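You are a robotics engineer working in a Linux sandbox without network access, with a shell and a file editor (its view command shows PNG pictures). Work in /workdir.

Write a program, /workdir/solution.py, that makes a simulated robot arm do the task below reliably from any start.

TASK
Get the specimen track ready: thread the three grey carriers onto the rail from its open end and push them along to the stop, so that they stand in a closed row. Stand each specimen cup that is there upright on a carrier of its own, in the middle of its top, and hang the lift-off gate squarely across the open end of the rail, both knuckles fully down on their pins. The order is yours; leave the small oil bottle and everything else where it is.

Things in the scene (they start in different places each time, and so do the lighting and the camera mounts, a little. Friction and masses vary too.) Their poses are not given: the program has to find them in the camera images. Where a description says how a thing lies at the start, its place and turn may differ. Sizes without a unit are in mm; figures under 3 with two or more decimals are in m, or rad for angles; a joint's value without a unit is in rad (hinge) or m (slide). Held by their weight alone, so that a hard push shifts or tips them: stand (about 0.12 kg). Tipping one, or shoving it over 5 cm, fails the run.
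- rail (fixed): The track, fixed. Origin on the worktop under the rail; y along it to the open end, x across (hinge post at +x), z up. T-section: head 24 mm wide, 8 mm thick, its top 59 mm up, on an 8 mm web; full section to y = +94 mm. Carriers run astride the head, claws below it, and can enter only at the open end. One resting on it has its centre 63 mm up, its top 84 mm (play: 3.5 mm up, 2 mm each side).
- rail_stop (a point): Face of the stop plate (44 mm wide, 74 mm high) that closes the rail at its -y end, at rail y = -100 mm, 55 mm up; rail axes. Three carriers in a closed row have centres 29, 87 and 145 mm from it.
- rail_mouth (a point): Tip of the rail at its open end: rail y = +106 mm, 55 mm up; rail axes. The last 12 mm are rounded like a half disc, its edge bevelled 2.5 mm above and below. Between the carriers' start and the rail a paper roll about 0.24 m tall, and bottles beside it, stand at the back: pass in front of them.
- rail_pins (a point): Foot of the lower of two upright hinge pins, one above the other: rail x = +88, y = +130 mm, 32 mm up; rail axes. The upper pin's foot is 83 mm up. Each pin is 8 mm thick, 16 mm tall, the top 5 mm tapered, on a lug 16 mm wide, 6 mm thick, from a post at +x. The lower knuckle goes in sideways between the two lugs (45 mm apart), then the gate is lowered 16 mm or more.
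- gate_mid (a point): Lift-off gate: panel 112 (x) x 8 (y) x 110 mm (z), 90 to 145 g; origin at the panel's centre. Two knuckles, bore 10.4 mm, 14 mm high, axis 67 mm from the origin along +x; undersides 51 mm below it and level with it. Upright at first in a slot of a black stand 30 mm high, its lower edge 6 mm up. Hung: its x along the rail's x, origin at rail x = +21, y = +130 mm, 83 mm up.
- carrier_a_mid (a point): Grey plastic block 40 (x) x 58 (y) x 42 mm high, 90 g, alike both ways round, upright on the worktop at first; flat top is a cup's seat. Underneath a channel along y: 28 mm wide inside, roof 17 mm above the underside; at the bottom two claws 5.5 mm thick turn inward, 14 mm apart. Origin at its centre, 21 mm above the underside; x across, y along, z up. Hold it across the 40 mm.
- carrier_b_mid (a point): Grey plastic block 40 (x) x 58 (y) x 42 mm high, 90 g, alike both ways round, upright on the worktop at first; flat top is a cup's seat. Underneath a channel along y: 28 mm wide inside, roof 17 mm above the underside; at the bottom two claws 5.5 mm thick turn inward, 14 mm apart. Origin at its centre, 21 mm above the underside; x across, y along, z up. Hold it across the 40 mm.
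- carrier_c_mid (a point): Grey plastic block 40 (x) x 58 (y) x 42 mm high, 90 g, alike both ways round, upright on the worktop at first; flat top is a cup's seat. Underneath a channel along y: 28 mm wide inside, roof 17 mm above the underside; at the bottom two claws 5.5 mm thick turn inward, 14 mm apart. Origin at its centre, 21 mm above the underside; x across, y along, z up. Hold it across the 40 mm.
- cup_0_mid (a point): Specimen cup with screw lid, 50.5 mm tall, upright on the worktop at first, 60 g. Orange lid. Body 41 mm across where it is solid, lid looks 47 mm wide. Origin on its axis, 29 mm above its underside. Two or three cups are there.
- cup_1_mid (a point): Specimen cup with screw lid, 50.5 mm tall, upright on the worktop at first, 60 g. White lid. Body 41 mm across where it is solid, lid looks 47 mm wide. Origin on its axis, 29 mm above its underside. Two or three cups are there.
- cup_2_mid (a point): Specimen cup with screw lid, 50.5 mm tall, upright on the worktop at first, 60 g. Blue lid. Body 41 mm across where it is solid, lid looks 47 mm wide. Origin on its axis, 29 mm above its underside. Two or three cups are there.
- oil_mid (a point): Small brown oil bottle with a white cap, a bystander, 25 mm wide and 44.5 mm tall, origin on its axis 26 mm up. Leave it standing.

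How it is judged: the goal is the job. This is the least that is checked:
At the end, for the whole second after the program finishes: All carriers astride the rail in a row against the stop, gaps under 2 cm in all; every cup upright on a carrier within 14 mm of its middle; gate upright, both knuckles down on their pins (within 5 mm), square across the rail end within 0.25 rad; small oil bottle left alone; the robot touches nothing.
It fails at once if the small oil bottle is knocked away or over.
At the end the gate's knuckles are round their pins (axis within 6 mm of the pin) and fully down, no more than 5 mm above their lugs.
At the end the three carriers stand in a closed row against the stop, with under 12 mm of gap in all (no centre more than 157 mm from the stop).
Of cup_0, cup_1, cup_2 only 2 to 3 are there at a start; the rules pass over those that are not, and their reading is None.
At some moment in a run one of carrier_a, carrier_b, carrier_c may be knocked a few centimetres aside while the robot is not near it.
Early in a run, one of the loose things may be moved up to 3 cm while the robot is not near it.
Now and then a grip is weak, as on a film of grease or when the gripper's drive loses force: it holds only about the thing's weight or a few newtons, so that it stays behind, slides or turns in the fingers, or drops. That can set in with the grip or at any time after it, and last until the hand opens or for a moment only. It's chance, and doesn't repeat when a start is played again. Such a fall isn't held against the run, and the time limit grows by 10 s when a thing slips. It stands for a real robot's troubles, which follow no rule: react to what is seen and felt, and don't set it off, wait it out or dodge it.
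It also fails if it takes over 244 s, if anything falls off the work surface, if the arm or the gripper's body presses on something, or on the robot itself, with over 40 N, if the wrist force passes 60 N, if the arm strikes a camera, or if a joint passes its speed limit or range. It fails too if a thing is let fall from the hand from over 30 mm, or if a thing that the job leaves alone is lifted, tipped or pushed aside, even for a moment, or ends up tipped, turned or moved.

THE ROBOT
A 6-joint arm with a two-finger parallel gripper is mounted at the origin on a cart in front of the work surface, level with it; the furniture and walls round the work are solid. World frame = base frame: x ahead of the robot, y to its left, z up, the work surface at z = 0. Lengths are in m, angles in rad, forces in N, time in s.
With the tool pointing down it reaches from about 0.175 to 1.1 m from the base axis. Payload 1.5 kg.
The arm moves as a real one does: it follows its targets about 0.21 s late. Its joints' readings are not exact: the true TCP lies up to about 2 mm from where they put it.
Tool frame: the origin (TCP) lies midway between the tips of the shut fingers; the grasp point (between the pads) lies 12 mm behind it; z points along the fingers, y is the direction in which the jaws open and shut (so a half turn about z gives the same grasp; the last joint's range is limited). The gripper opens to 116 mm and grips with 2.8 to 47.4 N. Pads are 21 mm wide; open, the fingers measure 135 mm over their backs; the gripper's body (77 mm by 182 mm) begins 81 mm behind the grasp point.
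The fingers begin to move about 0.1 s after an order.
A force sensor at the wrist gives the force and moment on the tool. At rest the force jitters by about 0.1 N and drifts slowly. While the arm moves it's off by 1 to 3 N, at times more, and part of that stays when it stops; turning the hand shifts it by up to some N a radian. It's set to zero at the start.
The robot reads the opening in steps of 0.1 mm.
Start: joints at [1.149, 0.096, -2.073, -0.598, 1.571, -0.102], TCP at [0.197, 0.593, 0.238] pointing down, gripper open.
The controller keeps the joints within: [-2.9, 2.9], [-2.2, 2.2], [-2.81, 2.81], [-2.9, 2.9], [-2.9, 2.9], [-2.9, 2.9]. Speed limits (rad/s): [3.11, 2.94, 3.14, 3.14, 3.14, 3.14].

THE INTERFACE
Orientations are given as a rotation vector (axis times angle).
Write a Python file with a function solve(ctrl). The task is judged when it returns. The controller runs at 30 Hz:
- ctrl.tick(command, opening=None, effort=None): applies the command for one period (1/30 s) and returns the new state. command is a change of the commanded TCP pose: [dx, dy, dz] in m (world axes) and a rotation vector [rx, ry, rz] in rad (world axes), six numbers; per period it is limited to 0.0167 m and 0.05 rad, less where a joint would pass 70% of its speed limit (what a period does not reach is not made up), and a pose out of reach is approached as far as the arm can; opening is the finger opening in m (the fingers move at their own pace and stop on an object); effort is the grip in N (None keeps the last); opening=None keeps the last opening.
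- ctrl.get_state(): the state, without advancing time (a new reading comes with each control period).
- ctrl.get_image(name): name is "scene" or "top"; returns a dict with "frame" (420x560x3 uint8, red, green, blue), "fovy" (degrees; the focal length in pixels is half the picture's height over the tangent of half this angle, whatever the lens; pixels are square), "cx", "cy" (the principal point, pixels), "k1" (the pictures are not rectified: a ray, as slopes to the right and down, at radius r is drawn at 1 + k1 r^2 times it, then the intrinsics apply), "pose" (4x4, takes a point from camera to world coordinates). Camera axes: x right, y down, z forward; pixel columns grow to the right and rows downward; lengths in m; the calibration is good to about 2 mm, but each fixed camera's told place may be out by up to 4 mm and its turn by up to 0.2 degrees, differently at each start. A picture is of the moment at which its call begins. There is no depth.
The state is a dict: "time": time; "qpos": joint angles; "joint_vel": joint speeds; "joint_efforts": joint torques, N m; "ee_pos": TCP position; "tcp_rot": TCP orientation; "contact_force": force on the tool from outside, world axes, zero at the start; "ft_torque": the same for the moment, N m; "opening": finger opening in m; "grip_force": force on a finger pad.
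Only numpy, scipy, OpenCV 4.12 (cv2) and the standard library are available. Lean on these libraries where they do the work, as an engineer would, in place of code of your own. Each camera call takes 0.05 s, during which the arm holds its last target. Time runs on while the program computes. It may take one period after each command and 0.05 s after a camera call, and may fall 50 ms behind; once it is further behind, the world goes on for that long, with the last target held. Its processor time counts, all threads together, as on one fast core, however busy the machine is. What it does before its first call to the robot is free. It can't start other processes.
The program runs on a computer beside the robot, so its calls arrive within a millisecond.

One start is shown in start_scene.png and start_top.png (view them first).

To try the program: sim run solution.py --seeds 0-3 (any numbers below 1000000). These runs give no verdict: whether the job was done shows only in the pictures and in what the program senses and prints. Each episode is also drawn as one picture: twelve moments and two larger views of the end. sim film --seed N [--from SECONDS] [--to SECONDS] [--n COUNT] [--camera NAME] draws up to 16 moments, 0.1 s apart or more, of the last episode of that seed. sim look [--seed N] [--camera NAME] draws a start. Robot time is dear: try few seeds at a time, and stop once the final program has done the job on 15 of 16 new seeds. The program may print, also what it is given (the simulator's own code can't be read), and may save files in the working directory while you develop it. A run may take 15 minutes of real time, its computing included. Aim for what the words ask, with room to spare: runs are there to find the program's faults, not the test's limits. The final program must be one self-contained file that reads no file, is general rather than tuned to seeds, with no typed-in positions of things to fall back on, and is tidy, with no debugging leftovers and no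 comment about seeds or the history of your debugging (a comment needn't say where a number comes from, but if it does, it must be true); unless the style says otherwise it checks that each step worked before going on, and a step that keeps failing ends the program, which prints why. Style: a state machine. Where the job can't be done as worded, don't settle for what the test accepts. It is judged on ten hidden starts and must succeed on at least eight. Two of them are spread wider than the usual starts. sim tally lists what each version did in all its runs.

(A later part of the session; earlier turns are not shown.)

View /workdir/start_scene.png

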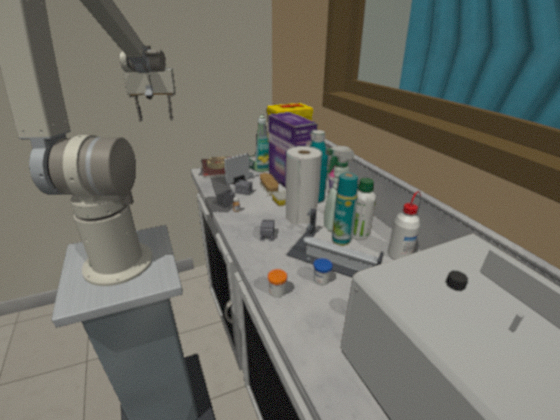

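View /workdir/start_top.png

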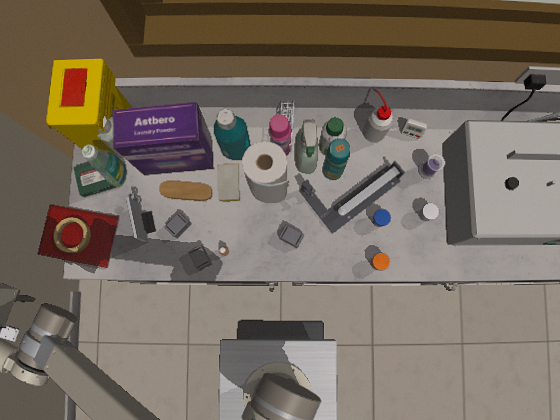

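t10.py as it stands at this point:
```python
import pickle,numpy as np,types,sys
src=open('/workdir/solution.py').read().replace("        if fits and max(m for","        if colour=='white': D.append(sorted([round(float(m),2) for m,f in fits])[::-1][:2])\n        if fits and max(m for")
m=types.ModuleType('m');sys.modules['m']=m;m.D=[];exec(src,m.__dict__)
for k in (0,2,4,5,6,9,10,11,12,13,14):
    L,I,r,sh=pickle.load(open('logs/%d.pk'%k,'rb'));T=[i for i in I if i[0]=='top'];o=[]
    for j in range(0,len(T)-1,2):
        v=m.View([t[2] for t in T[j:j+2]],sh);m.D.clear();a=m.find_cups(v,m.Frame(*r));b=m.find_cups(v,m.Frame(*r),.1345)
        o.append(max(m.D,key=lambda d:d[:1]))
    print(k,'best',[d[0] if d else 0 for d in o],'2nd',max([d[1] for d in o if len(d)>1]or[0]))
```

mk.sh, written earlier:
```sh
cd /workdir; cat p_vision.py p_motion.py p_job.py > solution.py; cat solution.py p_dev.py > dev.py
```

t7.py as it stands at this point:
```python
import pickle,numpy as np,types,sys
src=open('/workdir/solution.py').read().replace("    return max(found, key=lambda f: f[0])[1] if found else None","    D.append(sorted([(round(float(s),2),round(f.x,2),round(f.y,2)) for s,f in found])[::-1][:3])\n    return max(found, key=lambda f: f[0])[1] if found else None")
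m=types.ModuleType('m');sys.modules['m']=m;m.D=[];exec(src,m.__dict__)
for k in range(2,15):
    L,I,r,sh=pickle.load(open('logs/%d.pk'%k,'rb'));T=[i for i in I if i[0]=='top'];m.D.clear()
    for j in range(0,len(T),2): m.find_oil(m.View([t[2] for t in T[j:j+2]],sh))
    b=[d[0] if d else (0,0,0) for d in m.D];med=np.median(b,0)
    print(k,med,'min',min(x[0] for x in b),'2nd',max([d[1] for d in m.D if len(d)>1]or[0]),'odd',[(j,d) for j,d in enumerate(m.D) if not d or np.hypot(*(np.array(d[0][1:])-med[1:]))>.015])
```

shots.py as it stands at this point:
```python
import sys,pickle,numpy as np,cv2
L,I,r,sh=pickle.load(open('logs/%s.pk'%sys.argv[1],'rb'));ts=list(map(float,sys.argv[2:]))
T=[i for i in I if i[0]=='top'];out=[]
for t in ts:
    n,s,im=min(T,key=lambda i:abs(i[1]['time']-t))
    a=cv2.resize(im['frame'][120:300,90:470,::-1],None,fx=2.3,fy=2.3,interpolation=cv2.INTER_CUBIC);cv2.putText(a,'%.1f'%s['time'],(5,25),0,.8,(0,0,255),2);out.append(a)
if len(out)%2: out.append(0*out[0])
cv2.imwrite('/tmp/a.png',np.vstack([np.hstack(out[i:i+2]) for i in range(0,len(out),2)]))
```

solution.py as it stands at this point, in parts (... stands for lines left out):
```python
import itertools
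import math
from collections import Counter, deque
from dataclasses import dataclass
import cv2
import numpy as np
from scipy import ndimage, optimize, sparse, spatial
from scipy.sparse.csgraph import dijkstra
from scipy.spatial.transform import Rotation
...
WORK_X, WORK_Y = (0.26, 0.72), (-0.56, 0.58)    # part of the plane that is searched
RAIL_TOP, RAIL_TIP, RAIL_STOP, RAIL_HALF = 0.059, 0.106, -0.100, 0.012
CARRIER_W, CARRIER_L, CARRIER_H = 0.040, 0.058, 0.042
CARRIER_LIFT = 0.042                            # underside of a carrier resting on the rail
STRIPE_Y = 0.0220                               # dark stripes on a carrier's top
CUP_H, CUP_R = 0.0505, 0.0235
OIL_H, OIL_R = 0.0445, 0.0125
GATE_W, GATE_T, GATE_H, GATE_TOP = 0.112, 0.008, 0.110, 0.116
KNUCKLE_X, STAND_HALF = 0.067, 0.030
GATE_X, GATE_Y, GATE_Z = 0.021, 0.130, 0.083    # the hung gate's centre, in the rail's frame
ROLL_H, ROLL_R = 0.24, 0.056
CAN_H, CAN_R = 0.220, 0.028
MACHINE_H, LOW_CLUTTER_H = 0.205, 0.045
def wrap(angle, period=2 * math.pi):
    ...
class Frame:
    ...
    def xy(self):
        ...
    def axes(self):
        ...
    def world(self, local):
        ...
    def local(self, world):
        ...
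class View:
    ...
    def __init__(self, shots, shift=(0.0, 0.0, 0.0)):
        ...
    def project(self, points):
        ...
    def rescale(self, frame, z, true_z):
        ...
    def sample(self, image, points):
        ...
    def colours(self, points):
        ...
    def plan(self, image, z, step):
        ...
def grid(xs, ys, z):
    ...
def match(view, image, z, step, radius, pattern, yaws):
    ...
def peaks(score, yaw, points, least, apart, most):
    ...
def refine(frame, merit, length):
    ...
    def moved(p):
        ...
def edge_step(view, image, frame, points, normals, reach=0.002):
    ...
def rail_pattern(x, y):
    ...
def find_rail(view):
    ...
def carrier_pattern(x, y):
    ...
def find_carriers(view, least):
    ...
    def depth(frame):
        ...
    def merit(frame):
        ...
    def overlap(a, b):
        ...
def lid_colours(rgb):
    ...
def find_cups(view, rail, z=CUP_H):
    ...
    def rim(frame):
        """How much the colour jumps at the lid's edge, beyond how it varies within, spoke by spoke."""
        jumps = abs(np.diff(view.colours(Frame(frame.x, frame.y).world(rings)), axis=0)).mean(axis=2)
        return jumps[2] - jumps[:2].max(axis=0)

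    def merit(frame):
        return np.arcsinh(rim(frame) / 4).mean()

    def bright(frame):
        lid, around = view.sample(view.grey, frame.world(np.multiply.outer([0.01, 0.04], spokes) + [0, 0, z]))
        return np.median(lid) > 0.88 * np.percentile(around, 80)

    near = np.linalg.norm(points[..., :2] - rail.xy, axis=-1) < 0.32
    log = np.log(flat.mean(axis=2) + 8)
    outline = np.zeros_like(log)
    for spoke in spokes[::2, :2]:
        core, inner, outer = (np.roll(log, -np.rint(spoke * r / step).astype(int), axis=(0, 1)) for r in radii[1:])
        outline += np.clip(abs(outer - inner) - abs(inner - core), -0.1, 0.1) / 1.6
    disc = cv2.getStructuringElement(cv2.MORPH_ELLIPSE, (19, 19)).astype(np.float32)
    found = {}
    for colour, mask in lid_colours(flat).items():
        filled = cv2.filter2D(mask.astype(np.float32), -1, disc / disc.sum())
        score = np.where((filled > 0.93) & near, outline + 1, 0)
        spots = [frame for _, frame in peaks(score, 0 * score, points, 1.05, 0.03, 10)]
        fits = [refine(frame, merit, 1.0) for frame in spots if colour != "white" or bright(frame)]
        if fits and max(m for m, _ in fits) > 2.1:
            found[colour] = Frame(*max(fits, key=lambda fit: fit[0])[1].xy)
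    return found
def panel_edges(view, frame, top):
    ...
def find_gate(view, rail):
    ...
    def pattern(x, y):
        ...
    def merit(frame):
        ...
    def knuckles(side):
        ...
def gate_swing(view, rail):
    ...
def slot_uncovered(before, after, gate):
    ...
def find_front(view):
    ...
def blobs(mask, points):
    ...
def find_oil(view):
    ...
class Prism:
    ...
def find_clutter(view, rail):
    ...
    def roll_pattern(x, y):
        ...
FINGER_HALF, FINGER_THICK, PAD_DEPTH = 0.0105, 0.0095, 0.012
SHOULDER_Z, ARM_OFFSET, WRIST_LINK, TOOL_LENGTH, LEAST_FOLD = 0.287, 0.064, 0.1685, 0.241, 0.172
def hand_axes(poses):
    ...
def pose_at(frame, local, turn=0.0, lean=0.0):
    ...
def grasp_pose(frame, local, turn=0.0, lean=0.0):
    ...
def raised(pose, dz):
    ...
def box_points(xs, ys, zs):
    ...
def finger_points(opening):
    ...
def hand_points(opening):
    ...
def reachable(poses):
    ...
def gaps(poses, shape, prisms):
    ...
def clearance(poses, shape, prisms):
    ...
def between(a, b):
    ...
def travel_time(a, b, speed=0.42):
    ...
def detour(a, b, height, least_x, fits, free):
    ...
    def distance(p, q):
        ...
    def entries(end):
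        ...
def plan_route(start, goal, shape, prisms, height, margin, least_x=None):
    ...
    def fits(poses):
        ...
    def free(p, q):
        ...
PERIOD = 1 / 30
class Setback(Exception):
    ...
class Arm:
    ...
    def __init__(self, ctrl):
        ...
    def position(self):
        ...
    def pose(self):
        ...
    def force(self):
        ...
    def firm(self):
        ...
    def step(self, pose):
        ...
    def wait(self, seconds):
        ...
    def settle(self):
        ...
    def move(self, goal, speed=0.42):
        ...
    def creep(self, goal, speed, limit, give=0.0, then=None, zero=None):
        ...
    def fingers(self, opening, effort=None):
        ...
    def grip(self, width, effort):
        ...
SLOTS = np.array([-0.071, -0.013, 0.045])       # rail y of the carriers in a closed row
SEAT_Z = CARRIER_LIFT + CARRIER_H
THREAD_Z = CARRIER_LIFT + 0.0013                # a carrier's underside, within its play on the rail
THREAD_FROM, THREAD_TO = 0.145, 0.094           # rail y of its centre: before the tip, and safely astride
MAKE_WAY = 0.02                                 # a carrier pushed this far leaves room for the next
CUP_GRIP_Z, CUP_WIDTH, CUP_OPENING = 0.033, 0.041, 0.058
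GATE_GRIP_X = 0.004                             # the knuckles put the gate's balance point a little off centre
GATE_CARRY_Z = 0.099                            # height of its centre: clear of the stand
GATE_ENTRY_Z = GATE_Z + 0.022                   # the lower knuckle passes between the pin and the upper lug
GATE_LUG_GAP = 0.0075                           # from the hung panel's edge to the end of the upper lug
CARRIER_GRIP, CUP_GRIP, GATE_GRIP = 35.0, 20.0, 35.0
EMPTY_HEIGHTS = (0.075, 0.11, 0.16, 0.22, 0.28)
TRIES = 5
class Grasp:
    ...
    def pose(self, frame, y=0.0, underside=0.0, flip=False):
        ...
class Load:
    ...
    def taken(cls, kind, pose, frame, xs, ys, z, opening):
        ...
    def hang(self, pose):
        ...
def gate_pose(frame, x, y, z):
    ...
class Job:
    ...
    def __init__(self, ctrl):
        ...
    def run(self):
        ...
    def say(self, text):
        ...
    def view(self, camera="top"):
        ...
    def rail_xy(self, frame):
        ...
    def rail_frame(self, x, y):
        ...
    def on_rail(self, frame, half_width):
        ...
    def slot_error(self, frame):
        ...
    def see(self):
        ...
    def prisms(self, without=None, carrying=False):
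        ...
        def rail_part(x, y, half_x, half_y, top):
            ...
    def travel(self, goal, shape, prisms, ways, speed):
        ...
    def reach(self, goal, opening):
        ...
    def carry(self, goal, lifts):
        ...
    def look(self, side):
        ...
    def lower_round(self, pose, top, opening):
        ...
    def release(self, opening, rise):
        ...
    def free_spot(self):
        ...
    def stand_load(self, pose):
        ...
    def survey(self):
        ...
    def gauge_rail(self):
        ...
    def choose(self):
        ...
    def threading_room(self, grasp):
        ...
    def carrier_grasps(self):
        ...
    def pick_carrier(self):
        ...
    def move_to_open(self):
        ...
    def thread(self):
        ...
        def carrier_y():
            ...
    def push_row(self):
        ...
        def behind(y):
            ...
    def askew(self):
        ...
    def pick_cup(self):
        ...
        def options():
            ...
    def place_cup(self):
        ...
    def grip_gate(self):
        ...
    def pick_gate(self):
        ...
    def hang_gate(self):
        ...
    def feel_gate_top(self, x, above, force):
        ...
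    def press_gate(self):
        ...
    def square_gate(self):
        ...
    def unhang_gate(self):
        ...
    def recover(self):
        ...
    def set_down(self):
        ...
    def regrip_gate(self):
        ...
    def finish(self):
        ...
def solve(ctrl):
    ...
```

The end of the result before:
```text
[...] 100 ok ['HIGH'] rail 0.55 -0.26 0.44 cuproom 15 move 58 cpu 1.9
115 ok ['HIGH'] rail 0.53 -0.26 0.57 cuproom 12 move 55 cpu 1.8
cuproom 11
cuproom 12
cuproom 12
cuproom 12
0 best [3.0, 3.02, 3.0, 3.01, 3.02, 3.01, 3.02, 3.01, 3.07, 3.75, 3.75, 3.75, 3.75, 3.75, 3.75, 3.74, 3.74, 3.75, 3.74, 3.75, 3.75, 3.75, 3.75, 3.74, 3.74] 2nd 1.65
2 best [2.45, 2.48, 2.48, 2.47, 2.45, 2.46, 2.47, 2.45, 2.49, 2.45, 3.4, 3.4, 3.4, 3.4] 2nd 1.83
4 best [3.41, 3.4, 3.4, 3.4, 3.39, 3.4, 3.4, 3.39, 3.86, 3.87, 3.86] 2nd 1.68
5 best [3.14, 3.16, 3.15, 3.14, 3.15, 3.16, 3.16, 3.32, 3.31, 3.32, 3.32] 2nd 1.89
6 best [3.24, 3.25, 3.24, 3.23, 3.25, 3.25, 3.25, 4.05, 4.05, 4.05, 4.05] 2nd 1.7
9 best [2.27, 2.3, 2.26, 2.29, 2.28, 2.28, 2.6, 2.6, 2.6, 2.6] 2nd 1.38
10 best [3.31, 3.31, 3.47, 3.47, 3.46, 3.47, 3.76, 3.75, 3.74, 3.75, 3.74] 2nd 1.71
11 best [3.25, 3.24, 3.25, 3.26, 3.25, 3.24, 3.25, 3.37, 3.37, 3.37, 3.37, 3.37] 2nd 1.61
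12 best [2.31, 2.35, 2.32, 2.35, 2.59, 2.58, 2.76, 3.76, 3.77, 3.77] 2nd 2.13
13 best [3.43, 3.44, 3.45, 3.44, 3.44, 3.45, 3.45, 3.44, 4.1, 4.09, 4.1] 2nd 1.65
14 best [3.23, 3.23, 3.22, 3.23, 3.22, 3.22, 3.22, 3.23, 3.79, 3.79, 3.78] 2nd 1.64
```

```bash
cd /workdir; cat > t11.py <<'E'
import pickle,numpy as np,types,sys,cv2
src=open('/workdir/solution.py').read().replace("        if fits and max(m for","        if colour=='white': D.extend((m,f,rim(f)) for m,f in fits)\n        if fits and max(m for")
m=types.ModuleType('m');sys.modules['m']=m;m.D=[];exec(src,m.__dict__)
rows=[]
def go(tag,v,R):
    m.D.clear();m.find_cups(v,R)
    for s,f,r in m.D:
        if 1.6<s<2.8:
            xs=np.arange(.045,-.045,-.0005);P=m.Frame(f.x,f.y).world(m.grid(xs,xs,.0505))
            inner=v.colours(m.Frame(f.x,f.y).world(m.grid(*[np.linspace(-.012,.012,9)]*2,.0505)))
            rows.append((s,tag,np.round(f.xy,2),np.round(np.percentile(r,[10,25,50,75]),1),round(float(inner.mean(1).std()),1),np.round(inner.mean(0)),v.colours(P).reshape(len(xs),-1,3)))
for k in range(23):
    v=m.View(pickle.load(open('d/g%d.pk'%k,'rb'))['top'][:2]);go('g%d'%k,v,m.find_rail(v))
for k in (5,9,12):
    L,I,r,sh=pickle.load(open('logs/%d.pk'%k,'rb'));T=[i for i in I if i[0]=='top']
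    for j in (0,4,8,10,12): go('L%d.%d'%(k,j),m.View([t[2] for t in T[j:j+2]],sh),m.Frame(*r))
rows.sort(key=lambda r:-r[0]);ims=[]
for r in rows[:40]:
    print('%.2f'%r[0],*r[1:6]);a=np.ascontiguousarray(r[6][:180,:180,::-1].clip(0,255).astype('u1'));cv2.putText(a,'%.2f %s'%r[:2],(2,15),0,.55,(0,0,255),1);ims.append(a)
while len(ims)%10: ims.append(0*ims[0])
cv2.imwrite('/tmp/a.png',np.vstack([np.hstack(ims[i:i+10]) for i in range(0,len(ims),10)]))
E
python3 t11.py
```

View /tmp/a.png

```text
2.76 L12.12 [ 0.48 -0.31] [11.6 21.2 27.8 75.4] 0.4 [175. 171. 169.]
2.73 g5 [ 0.44 -0.35] [ 9.8 12.8 25.1 65.5] 0.5 [160. 170. 187.]
2.60 L9.12 [ 0.55 -0.34] [ 1.7  8.3 52.3 89.5] 0.6 [161. 161. 161.]
2.59 L12.8 [ 0.48 -0.31] [ 5.6 13.3 26.9 69.8] 0.5 [175. 171. 169.]
2.58 L12.10 [ 0.48 -0.31] [ 5.4 12.5 27.4 71. ] 0.4 [174. 171. 168.]
2.55 g8 [ 0.37 -0.43] [ 9.8 11.2 21.  69.9] 0.4 [159. 170. 197.]
2.45 g4 [ 0.41 -0.28] [ 8.3 12.5 19.7 61.5] 0.5 [162. 168. 176.]
2.44 g22 [ 0.47 -0.31] [ 7.   9.3 17.4 65.9] 0.5 [163. 171. 184.]
2.42 g6 [ 0.35 -0.38] [ 6.7 11.  19.4 58.8] 0.5 [168. 170. 173.]
2.32 L12.4 [ 0.48 -0.31] [ 2.8  8.4 17.4 69.1] 0.5 [175. 171. 169.]
2.31 L12.0 [ 0.48 -0.31] [ 3.3  6.9 18.1 71.5] 0.6 [175. 171. 169.]
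2.28 L9.8 [ 0.38 -0.25] [ 1.   8.  27.4 62.7] 0.5 [161. 161. 161.]
2.28 L9.10 [ 0.38 -0.25] [ 0.3  7.4 27.8 62.4] 0.6 [161. 161. 161.]
2.27 L9.0 [ 0.38 -0.25] [ 0.3  7.9 27.2 61.3] 0.5 [161. 161. 161.]
2.26 L9.4 [ 0.38 -0.25] [ 0.1  7.4 27.  61. ] 0.5 [161. 161. 161.]
2.05 L12.0 [ 0.58 -0.44] [ 0.9  8.2 14.2 45.3] 2.1 [144. 144. 144.]
2.04 L12.4 [ 0.58 -0.44] [ 0.3  6.6 14.6 45.9] 2.1 [145. 144. 144.]
2.03 L12.10 [ 0.58 -0.44] [-0.1  7.7 13.7 45. ] 2.2 [144. 144. 144.]
2.02 L12.8 [ 0.58 -0.44] [ 0.5  6.8 13.7 46.5] 2.0 [144. 144. 144.]
1.92 L12.12 [ 0.58 -0.44] [ 1.2  6.3 13.5 21.3] 2.1 [144. 144. 144.]
1.92 g3 [ 0.45 -0.15] [-0.4  1.1 21.5 74.9] 1.1 [162. 162. 162.]
1.79 L5.8 [ 0.52 -0.16] [-0.2  1.1 21.7 47. ] 1.5 [163. 163. 163.]
1.77 g5 [ 0.59 -0.04] [-0.6  0.  27.1 66.6] 0.8 [160. 168. 166.]
1.77 g7 [ 0.58 -0.44] [-1.3  0.8 16.5 61.8] 3.4 [162. 161. 161.]
1.72 L12.10 [ 0.57 -0.39] [-1.5  0.5 12.8 42.8] 3.3 [156. 156. 157.]
1.72 L12.4 [ 0.57 -0.39] [-0.4  0.5 12.5 40.5] 3.4 [156. 156. 157.]
1.70 L12.0 [ 0.57 -0.39] [-1.6  0.6 11.9 41.6] 3.5 [156. 156. 157.]
1.69 L12.8 [ 0.57 -0.39] [-0.9  0.8 15.9 38.4] 3.3 [156. 156. 157.]
1.68 g21 [ 0.33 -0.24] [-0.4  0.5  5.5 55.4] 1.7 [159. 160. 160.]
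1.67 g4 [ 0.59 -0.04] [-0.5 -0.2 12.6 61.5] 0.9 [162. 167. 166.]
1.65 g2 [ 0.57 -0.44] [-2.1  0.8 12.7 47.8] 2.2 [158. 158. 158.]
1.63 L12.12 [ 0.7  -0.09] [-1.1  1.  21.6 43.4] 15.5 [143. 141. 135.]
1.63 L12.8 [ 0.7  -0.09] [-0.5  0.6 20.9 43.4] 15.7 [143. 141. 135.]
1.62 L12.0 [ 0.7  -0.09] [-1.8  0.9 20.  44.5] 15.3 [144. 142. 135.]
1.61 L12.4 [ 0.7  -0.09] [-1.1  0.3 19.5 43.5] 15.6 [143. 141. 134.]
1.60 L12.10 [ 0.7  -0.09] [-1.6 -0.4 21.3 42.9] 15.6 [143. 141. 134.]
```

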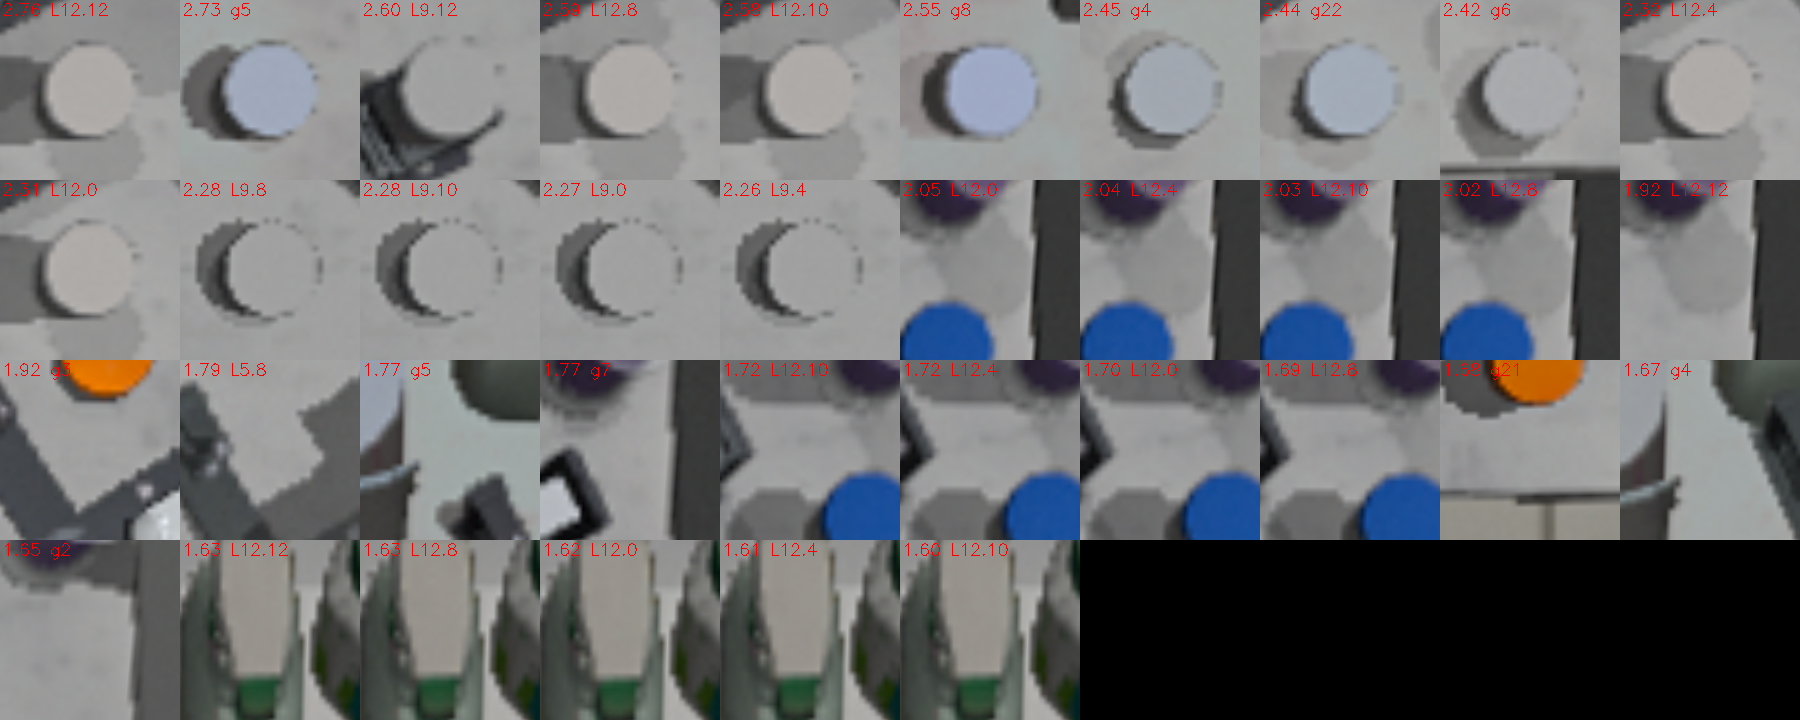

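```bash
cd /workdir; python3 - <<'E'
def rep(a,b):
    global s
    assert s.count(a)==1,(s.count(a),a)
    s=s.replace(a,b)
s=open('p_vision.py').read()
rep('''    def bright(frame):''','''    def likeness(frame):
        """The merit, raised if the cup's side shows towards the camera and lowered if the disc is mottled."""
        towards = view.pos[:2] - frame.xy
        side = np.percentile(rim(frame)[spokes[:, :2] @ towards > 0.6 * np.linalg.norm(towards)], 20)
        mottle = view.sample(view.grey, frame.world(rings[0])).std()
        return merit(frame) + 0.25 * math.asinh(max(side, 0) / 10) - min(0.15 * mottle, 0.4)

    def bright(frame):''')
rep('''        fits = [refine(frame, merit, 1.0) for frame in spots if colour != "white" or bright(frame)]
        if fits and max(m for m, _ in fits) > 2.1:
            found[colour] = Frame(*max(fits, key=lambda fit: fit[0])[1].xy)
''','''        fits = [Frame(*refine(frame, merit, 1.0)[1].xy) for frame in spots if colour != "white" or bright(frame)]
        best = max(fits, key=likeness, default=None)
        if best and likeness(best) > 2.3:
            found[colour] = best
''')
open('p_vision.py','w').write(s)
E
sh mk.sh; cat > t10.py <<'E'
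import pickle,numpy as np,types,sys
src=open('/workdir/solution.py').read().replace("        best = max(fits, key=likeness","        D.append((colour,sorted([round(float(likeness(f)),2) for f in fits])[::-1][:2]+[0,0]))\n        best = max(fits, key=likeness")
m=types.ModuleType('m');sys.modules['m']=m;m.D=[];exec(src,m.__dict__)
o=[]
for k in range(23):
    v=m.View(pickle.load(open('d/g%d.pk'%k,'rb'))['top'][:2]);m.D.clear();m.find_cups(v,m.find_rail(v));o.append([d[1][:2] for d in m.D])
o=np.array(o);print('white',o[:,2,0],'2nd',o[:,:,1].max(0),'\ncol',sorted(o[:,:2,0].ravel())[:9])
for k in (2,4,5,6,9,10,11,12,13,14):
    L,I,r,sh=pickle.load(open('logs/%d.pk'%k,'rb'));T=[i for i in I if i[0]=='top'];o=[]
    for j in range(0,len(T)-1,2):
        v=m.View([t[2] for t in T[j:j+2]],sh);m.D.clear();a=m.find_cups(v,m.Frame(*r));b=m.find_cups(v,m.Frame(*r),.1345)
        o.append(max(m.D[2][1],m.D[5][1])[:2]+[m.D[2][1][1]])
    o=np.array(o);print(k,'best min',o[:,0].min(),'2nd',o[:,1:].max())
E
python3 t10.py; cat > t12.py <<'E'
import sys;sys.argv=['',0,0]
exec(open('t9.py').read())
tr=Job.travel
def travel(s,goal,shape,prisms,ways,speed):
    try: tr(s,goal,shape,prisms,ways,speed)
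    except Setback:
        np.set_printoptions(precision=3,suppress=True,linewidth=200);print(s.arm.target,goal,reachable(np.array([s.arm.target,goal])),s.grasp);print(gaps([s.arm.target,goal],shape,prisms));print([(round(p.frame.x,2),round(p.frame.y,2),p.top) for p in prisms]);raise
Job.travel=travel
run(0);run(32)
E
python3 t12.py | sed 's/np.float..//g'
```

```text
white [4.23 1.44 3.43 4.04 3.   3.32 2.99 3.73 3.15 3.62 3.85 3.6  4.07 4.15
 3.93 3.84 0.96 3.49 3.77 3.58 3.46 4.12 3.05] 2nd [0.   0.   2.06] 
col [np.float64(0.0), np.float64(0.0), np.float64(0.0), np.float64(0.0), np.float64(0.0), np.float64(0.0), np.float64(3.25), np.float64(3.32), np.float64(3.37)]
2 best min 2.99 2nd 1.86
4 best min 4.06 2nd 1.56
5 best min 3.46 2nd 1.98
6 best min 3.58 2nd 1.58
9 best min 2.8 2nd 1.51
10 best min 3.65 2nd 2.18
11 best min 3.91 2nd 1.98
12 best min 2.93 2nd 2.05
13 best min 3.98 2nd 1.67
14 best min 3.8 2nd 2.02
[ 0.396 -0.183  0.108 -0.814  0.   ] [ 0.324 -0.107  0.066  0.756  0.   ] [ True False] Grasp(z=0.037, behind=0.013, lean=0, width=0.04)
[[0.05  0.116 0.05  0.05  0.05  0.05  0.05  0.05  0.049 0.146 0.102 0.102 0.06  0.05  0.058 0.05  0.151 0.024 0.05  0.05 ]
 [0.05  0.05  0.05  0.05  0.05  0.05  0.05  0.05  0.029 0.05  0.06  0.06  0.064 0.05  0.094 0.05  0.05  0.01  0.05  0.05 ]]
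[((0.58), (0.03), 0.24), (0.62, -0.15, 0.22), (0.69, 0.13, 0.045), (0.66, -0.17, 0.045), (0.57, 0.53, 0.045), (0.56, 0.26, 0.045), (0.43, 0.53, 0.045), ((0.49), (-0.67), 0.205), ((0.44), (-0.23), 0.059), ((0.51), (-0.31), 0.074), ((0.43), (-0.22), 0.006), ((0.4), (-0.1), 0.006), ((0.43), (-0.07), 0.1), (0.43, 0.39, 0.03), (0.47, -0.16, 0.0505), (0.58, -0.37, 0.0505), (0.43, -0.39, 0.0505), ((0.43), (-0.22), 0.084), (0.34, 0.24, 0.0445), (0.43, 0.39, 0.116)]
0 FAIL push found no free way [] rail 0.44 -0.23 0.76 cuproom 0 move 22 cpu 0.9
[ 0.346 -0.004  0.025 -0.545  0.   ] [ 0.394 -0.133  0.068 -1.082  0.   ] [ True  True] Grasp(z=0.037, behind=0.0, lean=0, width=0.04)
[[0.119 0.05  0.05  0.05  0.05  0.05  0.05  0.05  0.116 0.05  0.099 0.1   0.125 0.05  0.033 0.083 0.05  0.05  0.05  0.05  0.05 ]
 [0.1   0.114 0.05  0.05  0.05  0.05  0.05  0.05  0.01  0.05  0.037 0.037 0.05  0.05  0.121 0.05  0.05  0.05  0.107 0.05  0.05 ]]
[((0.58), (0.03), 0.24), (0.62, -0.15, 0.22), (0.69, 0.13, 0.045), (0.66, -0.17, 0.045), (0.57, 0.53, 0.045), (0.56, 0.26, 0.045), (0.43, 0.53, 0.045), ((0.49), (-0.67), 0.205), ((0.46), (-0.26), 0.059), ((0.51), (-0.35), 0.074), ((0.45), (-0.24), 0.006), ((0.45), (-0.12), 0.006), ((0.49), (-0.1), 0.1), (0.39, 0.38, 0.03), (0.41, 0.07, 0.042), (0.4, 0.19, 0.042), (0.57, -0.4, 0.0505), (0.61, -0.28, 0.0505), (0.56, -0.15, 0.0505), (0.42, 0.28, 0.11), (0.39, 0.38, 0.116)]
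32 FAIL thread found no free way [] rail 0.46 -0.26 0.49 cuproom 0 move 3 cpu 0.2
```

```bash
cd /workdir && cat mk.sh && wc -l p_*.py && cat p_vision.py
```

```bash
cd /workdir && cat p_motion.py
```

```bash
cd /workdir && head -c 29000 p_job.py
```

```bash
cd /workdir && tail -c +29001 p_job.py; cat t9.py
```

```text
cd /workdir; cat p_vision.py p_motion.py p_job.py > solution.py; cat solution.py p_dev.py > dev.py
   19 p_dev.py
  608 p_job.py
  275 p_motion.py
  411 p_vision.py
 1313 total
import itertools
import math
from collections import Counter, deque
from dataclasses import dataclass

import cv2
import numpy as np
from scipy import ndimage, optimize, sparse, spatial
from scipy.sparse.csgraph import dijkstra
from scipy.spatial.transform import Rotation

cv2.setNumThreads(1)

# ---------------------------------------------------------------- sizes (m)
WORK_X, WORK_Y = (0.26, 0.72), (-0.56, 0.58)    # part of the plane that is searched
RAIL_TOP, RAIL_TIP, RAIL_STOP, RAIL_HALF = 0.059, 0.106, -0.100, 0.012
CARRIER_W, CARRIER_L, CARRIER_H = 0.040, 0.058, 0.042
CARRIER_LIFT = 0.042                            # underside of a carrier resting on the rail
STRIPE_Y = 0.0220                               # dark stripes on a carrier's top
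CUP_H, CUP_R = 0.0505, 0.0235
OIL_H, OIL_R = 0.0445, 0.0125
GATE_W, GATE_T, GATE_H, GATE_TOP = 0.112, 0.008, 0.110, 0.116
KNUCKLE_X, STAND_HALF = 0.067, 0.030
GATE_X, GATE_Y, GATE_Z = 0.021, 0.130, 0.083    # the hung gate's centre, in the rail's frame
ROLL_H, ROLL_R = 0.24, 0.056
CAN_H, CAN_R = 0.220, 0.028
MACHINE_H, LOW_CLUTTER_H = 0.205, 0.045


def wrap(angle, period=2 * math.pi):
    return (angle + period / 2) % period - period / 2


@dataclass
class Frame:
    """A place and a turn on the worktop."""
    x: float
    y: float
    yaw: float = 0.0

    @property
    def xy(self):
        return np.array([self.x, self.y])

    @property
    def axes(self):
        c, s = math.cos(self.yaw), math.sin(self.yaw)
        return np.array([[c, -s, 0], [s, c, 0], [0, 0, 1]])

    def world(self, local):
        return np.asarray(local, float) @ self.axes.T + [self.x, self.y, 0]

    def local(self, world):
        return (np.asarray(world, float) - [self.x, self.y, 0]) @ self.axes


# ---------------------------------------------------------------- vision
class View:
    """The mean of a few pictures of one camera, with its lens model; the worktop is scaled to grey 160."""

    def __init__(self, shots, shift=(0.0, 0.0, 0.0)):
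        shot = shots[0]
        rgb = np.mean([s["frame"] for s in shots], axis=0).astype(np.float32)
        self.focal = rgb.shape[0] / 2 / math.tan(math.radians(shot["fovy"]) / 2)
        self.centre = np.array([shot["cx"], shot["cy"]])
        self.k1 = shot["k1"]
        pose = np.asarray(shot["pose"])
        self.rot, self.pos = pose[:3, :3], pose[:3, 3] + shift
        flat = self.plan(rgb, 0.0, 0.006)[0].reshape(-1, 3)
        haze = np.percentile(flat.min(axis=1), 0.5)
        low, high = np.percentile(flat.sum(axis=1), [60, 85])
        worktop = np.median(flat[(flat.sum(axis=1) >= low) & (flat.sum(axis=1) <= high)], axis=0)
        self.rgb = (np.maximum(rgb - haze, 0) * 160 / (worktop - haze)).astype(np.float32)
        self.grey = self.rgb.mean(axis=2)
        self.log = np.log(self.grey + 8)

    def project(self, points):
        q = (points - self.pos) @ self.rot
        u = q[..., :2] / q[..., 2:]
        return u * (1 + self.k1 * (u * u).sum(-1, keepdims=True)) * self.focal + self.centre

    def rescale(self, frame, z, true_z):
        """Where a thing found on the plane at z is, if it really is at true_z."""
        xy = self.pos[:2] + (frame.xy - self.pos[:2]) * (self.pos[2] - true_z) / (self.pos[2] - z)
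        return Frame(*xy, frame.yaw)

    def sample(self, image, points):
        p = self.project(points)
        return ndimage.map_coordinates(image, [p[..., 1], p[..., 0]], order=1, mode="nearest")

    def colours(self, points):
        return np.stack([self.sample(self.rgb[..., c], points) for c in range(3)], axis=-1)

    def plan(self, image, z, step):
        """The image redrawn on the plane at height z (rows x, columns y), and that plane's points."""
        x, y = np.meshgrid(np.arange(*WORK_X, step), np.arange(*WORK_Y, step), indexing="ij")
        points = np.stack([x, y, np.full_like(x, z)], axis=-1)
        p = self.project(points).astype(np.float32)
        flat = cv2.remap(image, p[..., 0], p[..., 1], cv2.INTER_LINEAR, borderMode=cv2.BORDER_REPLICATE)
        return flat, points


def grid(xs, ys, z):
    x, y = np.meshgrid(xs, ys, indexing="ij")
    return np.stack([x.ravel(), y.ravel(), np.full(x.size, z)], axis=1)


def match(view, image, z, step, radius, pattern, yaws):
    """Best normalised correlation of pattern(x, y) with the plane at z, over the given turns."""
    flat, points = view.plan(image, z, step)
    n = int(radius / step)
    flat = cv2.copyMakeBorder(flat, n, n, n, n, cv2.BORDER_REPLICATE)
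    fine = (np.arange(3 * (2 * n + 1)) - 3 * n - 1) * step / 3
    u, v = np.meshgrid(fine, fine, indexing="ij")
    scores = []
    for yaw in yaws:
        c, s = math.cos(yaw), math.sin(yaw)
        value, mask = pattern(c * u + s * v, c * v - s * u)
        value = cv2.GaussianBlur(value.astype(np.float32), (0, 0), 0.0036 / step)[1::3, 1::3]
        mask = mask[1::3, 1::3].astype(np.float32)
        value = (value - (value * mask).sum() / mask.sum()) * mask
        mean = cv2.matchTemplate(flat, mask, cv2.TM_CCORR)
        spread = cv2.matchTemplate(flat * flat, mask, cv2.TM_CCORR) - mean * mean / mask.sum()
        norm = np.sqrt(np.maximum(spread, 0) + 0.03 ** 2 * mask.sum()) * np.linalg.norm(value)
        scores.append(cv2.matchTemplate(flat, value, cv2.TM_CCORR) / norm)
    return np.max(scores, axis=0), np.asarray(yaws)[np.argmax(scores, axis=0)], points


def peaks(score, yaw, points, least, apart, most):
    """Separate maxima of a match, best first, as (score, Frame)."""
    score, found = score.copy(), []
    while len(found) < most and score.max() > least:
        i = np.unravel_index(score.argmax(), score.shape)
        found.append((score[i], Frame(*points[i][:2], yaw[i])))
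        score[np.linalg.norm(points - points[i], axis=-1) < apart] = -1
    return found


def refine(frame, merit, length):
    """The frame near the given one with the highest merit; length scales the turn."""
    def moved(p):
        return Frame(frame.x + p[0], frame.y + p[1], frame.yaw + p[2] / length)
    fit = optimize.minimize(lambda p: -merit(moved(p)), np.zeros(3), method="Nelder-Mead", options={
        "initial_simplex": np.vstack([np.zeros(3), 0.0015 * np.eye(3)]), "xatol": 5e-5, "fatol": 1e-3})
    return -fit.fun, moved(fit.x)


def edge_step(view, image, frame, points, normals, reach=0.002):
    """Brightness just inside an outline less that just outside it, point by point."""
    inner, outer = view.sample(image, frame.world(np.stack([points - reach * normals, points + reach * normals])))
    return inner - outer


def rail_pattern(x, y):
    head = (np.hypot(x, np.maximum(y - RAIL_TIP + RAIL_HALF, 0)) < RAIL_HALF) & (y > RAIL_STOP)
    mask = (abs(x) < 0.019) & (y > RAIL_STOP - 0.004) & (y < 0.140)
    arm = (x > 0) & (x < 0.085) & (abs(y - 0.130) < 0.008)
    return head, mask | arm


def find_rail(view):
    """The rail, by its bright head on the dark L-shaped base."""
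    found = peaks(*match(view, view.log, RAIL_TOP, 0.005, 0.165, rail_pattern, np.radians(np.arange(0, 360, 5))),
                  0.5, 0.05, 1)
    if not found:
        return None
    along, arc = np.linspace(-0.09, 0.09, 60), np.linspace(0.2, math.pi - 0.2, 14)
    round_end = np.stack([np.cos(arc), np.sin(arc), 0 * arc], axis=1)
    points = np.vstack([grid([-RAIL_HALF, RAIL_HALF], along, RAIL_TOP),
                        round_end * (RAIL_HALF - 0.001) + [0, RAIL_TIP - RAIL_HALF, RAIL_TOP - 0.001],
                        grid(np.linspace(-0.009, 0.009, 10), [RAIL_STOP], RAIL_TOP)])
    normals = np.vstack([grid([-1, 1], 0 * along, 0), round_end, grid(np.zeros(10), [-1], 0)])
    frame = found[0][1]
    for reach in (0.005, 0.002):
        _, frame = refine(frame, lambda f: edge_step(view, view.grey, f, points, normals, reach).mean(), 0.1)
    return frame


def carrier_pattern(x, y):
    stripes = (abs(abs(y) - STRIPE_Y) < 0.0015) & (abs(x) < 0.017)
    return ~stripes, (abs(x) < 0.016) & (abs(y) < 0.0275)


def find_carriers(view, least):
    """Upright carriers, best first, by the two dark stripes across each grey top; least is the lowest match."""
    z = CARRIER_H
    across = np.linspace(-0.014, 0.014, 9)
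    stripes = np.stack([grid([-STRIPE_Y, STRIPE_Y], across, z)[:, [1, 0, 2]] + [0, dy, 0]
                        for dy in (-0.0035, 0, 0.0035)])
    seat = grid(np.linspace(-0.012, 0.012, 6), np.linspace(-0.015, 0.015, 7), z)
    sides = grid([-0.019, 0.019], np.linspace(-0.017, 0.017, 10), z)
    outward = grid([-1, 1], np.zeros(10), 0)

    def depth(frame):
        before, middle, after = view.sample(view.log, frame.world(stripes))
        return np.reshape([before - middle, after - middle], (4, -1))

    def merit(frame):
        steps = edge_step(view, view.log, frame, sides, outward).reshape(2, -1).mean(axis=1)
        return 100 * (depth(frame).mean() + 0.25 * np.minimum(abs(steps), 0.5).sum())

    def overlap(a, b):
        return np.all(abs(b.local([a.x, a.y, 0])[:2]) < [CARRIER_W - 0.005, CARRIER_L - 0.006])

    found = []
    yaws = np.radians(np.arange(0, 180, 7.5))
    for _, frame in peaks(*match(view, view.log, z, 0.002, 0.036, carrier_pattern, yaws), least, 0.03, 7):
        _, frame = refine(frame, merit, 0.025)
        colours = view.colours(frame.world(seat))
        plain = colours.mean(axis=1).std() < 0.2 * colours.mean()
        grey = np.ptp(colours.mean(axis=0)) < 0.25 * colours.mean()
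        contrast = depth(frame).mean(axis=1).min()
        if plain and grey and contrast > 0.1 and not any(overlap(frame, f) for f in found):
            found.append(frame)
    return found


def lid_colours(rgb):
    r, g, b = np.moveaxis(rgb, -1, 0)
    return {"orange": (r > 1.2 * g) & (g > 1.9 * b) & (r > 70),
            "blue": (b > 1.3 * g) & (g > 1.3 * r) & (b > 50),
            "white": (np.ptp(rgb, axis=-1) < 0.35 * g) & (g > 80)}


def find_cups(view, rail, z=CUP_H):
    """Upright cups with their lids at z, as {colour: Frame}: discs of a lid's colour with an edge all round."""
    step = 0.002
    flat, points = view.plan(view.rgb, z, step)
    turns = np.arange(32) * math.pi / 16
    spokes = np.stack([np.cos(turns), np.sin(turns), 0 * turns], axis=1)
    radii = CUP_R + np.array([-0.013, -0.008, -0.003, 0.002])
    rings = radii[:, None, None] * spokes + [0, 0, z]

    def rim(frame):
        """How much the colour jumps at the lid's edge, beyond how it varies within, spoke by spoke."""
        jumps = abs(np.diff(view.colours(Frame(frame.x, frame.y).world(rings)), axis=0)).mean(axis=2)
        return jumps[2] - jumps[:2].max(axis=0)

    def merit(frame):
        return np.arcsinh(rim(frame) / 4).mean()

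    def likeness(frame):
        """The merit, raised if the cup's side shows towards the camera and lowered if the disc is mottled."""
        towards = view.pos[:2] - frame.xy
        side = np.percentile(rim(frame)[spokes[:, :2] @ towards > 0.6 * np.linalg.norm(towards)], 20)
        mottle = view.sample(view.grey, frame.world(rings[0])).std()
        return merit(frame) + 0.25 * math.asinh(max(side, 0) / 10) - min(0.15 * mottle, 0.4)

    def bright(frame):
        lid, around = view.sample(view.grey, frame.world(np.multiply.outer([0.01, 0.04], spokes) + [0, 0, z]))
        return np.median(lid) > 0.88 * np.percentile(around, 80)

    near = np.linalg.norm(points[..., :2] - rail.xy, axis=-1) < 0.32
    log = np.log(flat.mean(axis=2) + 8)
    outline = np.zeros_like(log)
    for spoke in spokes[::2, :2]:
        core, inner, outer = (np.roll(log, -np.rint(spoke * r / step).astype(int), axis=(0, 1)) for r in radii[1:])
        outline += np.clip(abs(outer - inner) - abs(inner - core), -0.1, 0.1) / 1.6
    disc = cv2.getStructuringElement(cv2.MORPH_ELLIPSE, (19, 19)).astype(np.float32)
    found = {}
    for colour, mask in lid_colours(flat).items():
        filled = cv2.filter2D(mask.astype(np.float32), -1, disc / disc.sum())
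        score = np.where((filled > 0.93) & near, outline + 1, 0)
        spots = [frame for _, frame in peaks(score, 0 * score, points, 1.05, 0.03, 10)]
        fits = [Frame(*refine(frame, merit, 1.0)[1].xy) for frame in spots if colour != "white" or bright(frame)]
        best = max(fits, key=likeness, default=None)
        if best and likeness(best) > 2.3:
            found[colour] = best
    return found


def panel_edges(view, frame, top):
    """The contrast along each edge of an upright gate whose +y face is turned to the camera."""
    along, w, t = np.linspace(-0.05, 0.05, 30), GATE_W / 2, GATE_T / 2
    down = top - np.linspace(0.004, 0.1, 30)
    edges = [(grid(along, [t], top), [0, 1, 0]), (grid(along, [-t], top), [0, -1, 0]),
             (grid(np.sign(along) * 0.045 + along / 5, [t], top - GATE_H), [0, 1, 0])]
    edges += [(np.column_stack([np.full(30, side * w), np.full(30, t), down]), [side, 0, 0]) for side in (-1, 1)]
    points, normals = np.array([p for p, _ in edges]), np.array([n for _, n in edges])
    return abs(edge_step(view, view.log, frame, points, normals[:, None]).mean(axis=1))


def find_gate(view, rail):
    """The gate in its stand: the stand is a black patch in front of the panel, whose edges give the exact pose."""
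    def pattern(x, y):
        return (abs(x) > STAND_HALF) | (abs(y) > 0.0135), (abs(x) < STAND_HALF + 0.009) & (abs(y) < 0.022)

    along, out = np.linspace(-0.026, 0.026, 16), np.linspace(0.012, 0.026, 8)
    outline = np.vstack([grid(along, [0.029], 0), grid([-STAND_HALF, STAND_HALF], out, 0.004)])
    normals = np.vstack([grid(0 * along, [1], 0), grid([-1, 1], 0 * out, 0)])

    def merit(frame):
        stand = -edge_step(view, view.log, frame, outline, normals).mean()
        return 100 * (np.sqrt(panel_edges(view, frame, GATE_TOP) + 0.05).sum() + stand)

    fits = []
    yaws = np.radians(np.arange(0, 180, 6))
    for _, spot in peaks(*match(view, view.log, 0.0, 0.003, 0.045, pattern, yaws), 0.6, 0.04, 12):
        if spot.local(view.pos)[1] < 0:
            spot.yaw += math.pi
        patch = np.median(view.colours(spot.world(grid(along, [-0.008, 0, 0.008], 0))), axis=0)
        if patch.max() < 70 and np.ptp(patch) < 0.25 * patch.max() + 5 and math.dist(spot.xy, rail.xy) > 0.25:
            tries = [Frame(*spot.world([0, back, 0])[:2], spot.yaw + turn)
                     for back in np.arange(-0.023, -0.008, 0.002) for turn in np.arange(-0.12, 0.13, 0.03)]
            fits += [refine(frame, merit, 0.05) for frame in sorted(tries, key=merit)[-2:]]
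    score, gate = max(fits, key=lambda fit: fit[0], default=(0, None))
    if score < 330:
        return None
    turns = np.arange(16) * math.pi / 8
    ring = np.stack([np.cos(turns), np.sin(turns), 0 * turns], axis=1)

    def knuckles(side):
        """How much the picture shows a ring at that end, with the end away from the robot favoured."""
        centres = grid(side * KNUCKLE_X + np.linspace(-0.003, 0.003, 5), np.linspace(-0.003, 0.003, 5), 0.075)
        wall, bore = (view.sample(view.log, gate.world(centres[:, None] + r * ring)) for r in (0.0072, 0.0035))
        return np.percentile(wall - bore, 30, axis=1).max() + 0.1 * side * math.cos(gate.yaw)

    return Frame(gate.x, gate.y, wrap(gate.yaw + (0 if knuckles(1) > knuckles(-1) else math.pi)))


def gate_swing(view, rail):
    """By how much the hung gate is swung from square, by its bright top edge; None if it is not seen."""
    pin = rail.world([GATE_X + KNUCKLE_X, GATE_Y, 0])
    along = -KNUCKLE_X + np.linspace(-0.05, 0.05, 30)
    swings, contrasts = np.linspace(-0.6, 0.6, 81), []
    for swing in swings:
        lines = grid(along, np.arange(-0.009, 0.0091, 0.00075), GATE_Z + GATE_H / 2)
        profile = view.sample(view.log, Frame(*pin[:2], rail.yaw + swing).world(lines)).reshape(30, -1)
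        steps = np.array([profile[:, 8:-8] - profile[:, :-16], profile[:, 8:-8] - profile[:, 16:]])
        contrasts.append((steps.min(axis=0) + 0.3 * steps.max(axis=0)).mean(axis=0).max())
    print("swing", max(contrasts))
    return swings[np.argmax(contrasts)] if max(contrasts) > 0.25 else None


def slot_uncovered(before, after, gate):
    """Whether the black back of the stand, hidden by the gate before the lift, shows after it."""
    rows = np.array([grid(np.linspace(-0.02, 0.02, 9), [0.0], z) for z in np.arange(0.022, 0.046, 0.002)])
    old, new = (view.sample(view.grey, gate.world(rows)) for view in (before, after))
    print("slot", np.median(new / (old + 1), axis=1).min())
    return np.median(new / (old + 1), axis=1).min() < 0.55


def find_front(view):
    """The x of the worktop's front edge."""
    flat, points = view.plan(view.log, 0.0, 0.002)
    rise = np.median(flat[3:60] - flat[:57], axis=1)
    return points[rise.argmax() + 2, 0, 0]


def blobs(mask, points):
    """The points of each connected patch of a mask."""
    mask = cv2.morphologyEx(mask.astype(np.uint8), cv2.MORPH_CLOSE, np.ones((3, 3)))
    outlines, _ = cv2.findContours(mask, cv2.RETR_EXTERNAL, cv2.CHAIN_APPROX_NONE)
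    return [points[o[:, 0, 1], o[:, 0, 0], :2].astype(np.float32) for o in outlines if len(o) > 12]


def find_oil(view):
    """The oil bottle: a small brown ring round a white cap."""
    flat, points = view.plan(view.rgb, 0.025, 0.0015)
    r, g, b = np.moveaxis(flat, 2, 0)
    found = []
    for blob in blobs((r > 1.15 * g) & (g > 1.2 * b), points):
        centre, radius = cv2.minEnclosingCircle(blob)
        if 0.009 < radius < 0.018:
            cap = view.colours(Frame(*centre).world(grid([-0.002, 0.002], [-0.002, 0.002], OIL_H))).mean(axis=0)
            roundness = cv2.contourArea(cv2.convexHull(blob)) / (math.pi * radius ** 2)
            found.append((cap.min() / cap.max() + roundness - abs(radius - OIL_R) / 0.02, Frame(*centre)))
    return max(found, key=lambda f: f[0])[1] if found else None


@dataclass
class Prism:
    """An obstacle: a box with rounded upright edges, standing on the worktop."""
    frame: Frame
    half_x: float
    half_y: float
    radius: float
    top: float


def find_clutter(view, rail):
    """The tall things near the work (paper roll, spray can, machine) and the low coloured ones."""
    found = []

    def roll_pattern(x, y):
        return np.hypot(x, y) > 0.019, np.hypot(x, y) < 0.048

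    for _, frame in peaks(*match(view, view.log, ROLL_H, 0.002, 0.05, roll_pattern, [0.0]), 0.85, 0.1, 1):
        found.append(Prism(frame, 0, 0, ROLL_R, ROLL_H))

    flat, points = view.plan(view.rgb, CAN_H, 0.002)
    r, g, b = np.moveaxis(flat, 2, 0)
    for blob in blobs((g > 1.25 * r + 5) & (b > 1.25 * r + 5) & (b < 1.25 * g) & (g < 1.25 * b), points):
        if cv2.contourArea(blob) > 0.001 and math.dist(blob.mean(axis=0), rail.xy) < 0.3:
            reach = np.linalg.norm(blob - view.pos[:2], axis=1)
            cap = blob[reach > reach.max() - 1.7 * CAN_R]
            found.append(Prism(Frame(*cv2.minEnclosingCircle(cap)[0]), 0, 0, CAN_R, CAN_H))

    flat, points = view.plan(view.rgb, 0.0, 0.002)
    for blob in blobs(np.ptp(flat, axis=2) > 0.3 * flat.max(axis=2) + 10, points):
        centre, size, angle = cv2.minAreaRect(blob)
        if 0.065 < max(size) < 0.25 and min(size) > 0.03:
            found.append(Prism(Frame(*centre, math.radians(angle)), size[0] / 2, size[1] / 2, 0, LOW_CLUTTER_H))

    flat, points = view.plan(view.log, MACHINE_H, 0.002)
    rise = np.median(flat[:, :-3] - flat[:, 3:], axis=0)
    rise[points[0, 3:, 1] > rail.y - 0.1] = 0
    edge = rise.argmax()
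    if rise[edge] > 0.25:
        found.append(Prism(Frame(np.mean(WORK_X), points[0, edge + 3, 1] - 0.2), 0.3, 0.205, 0, MACHINE_H))
    return found
```

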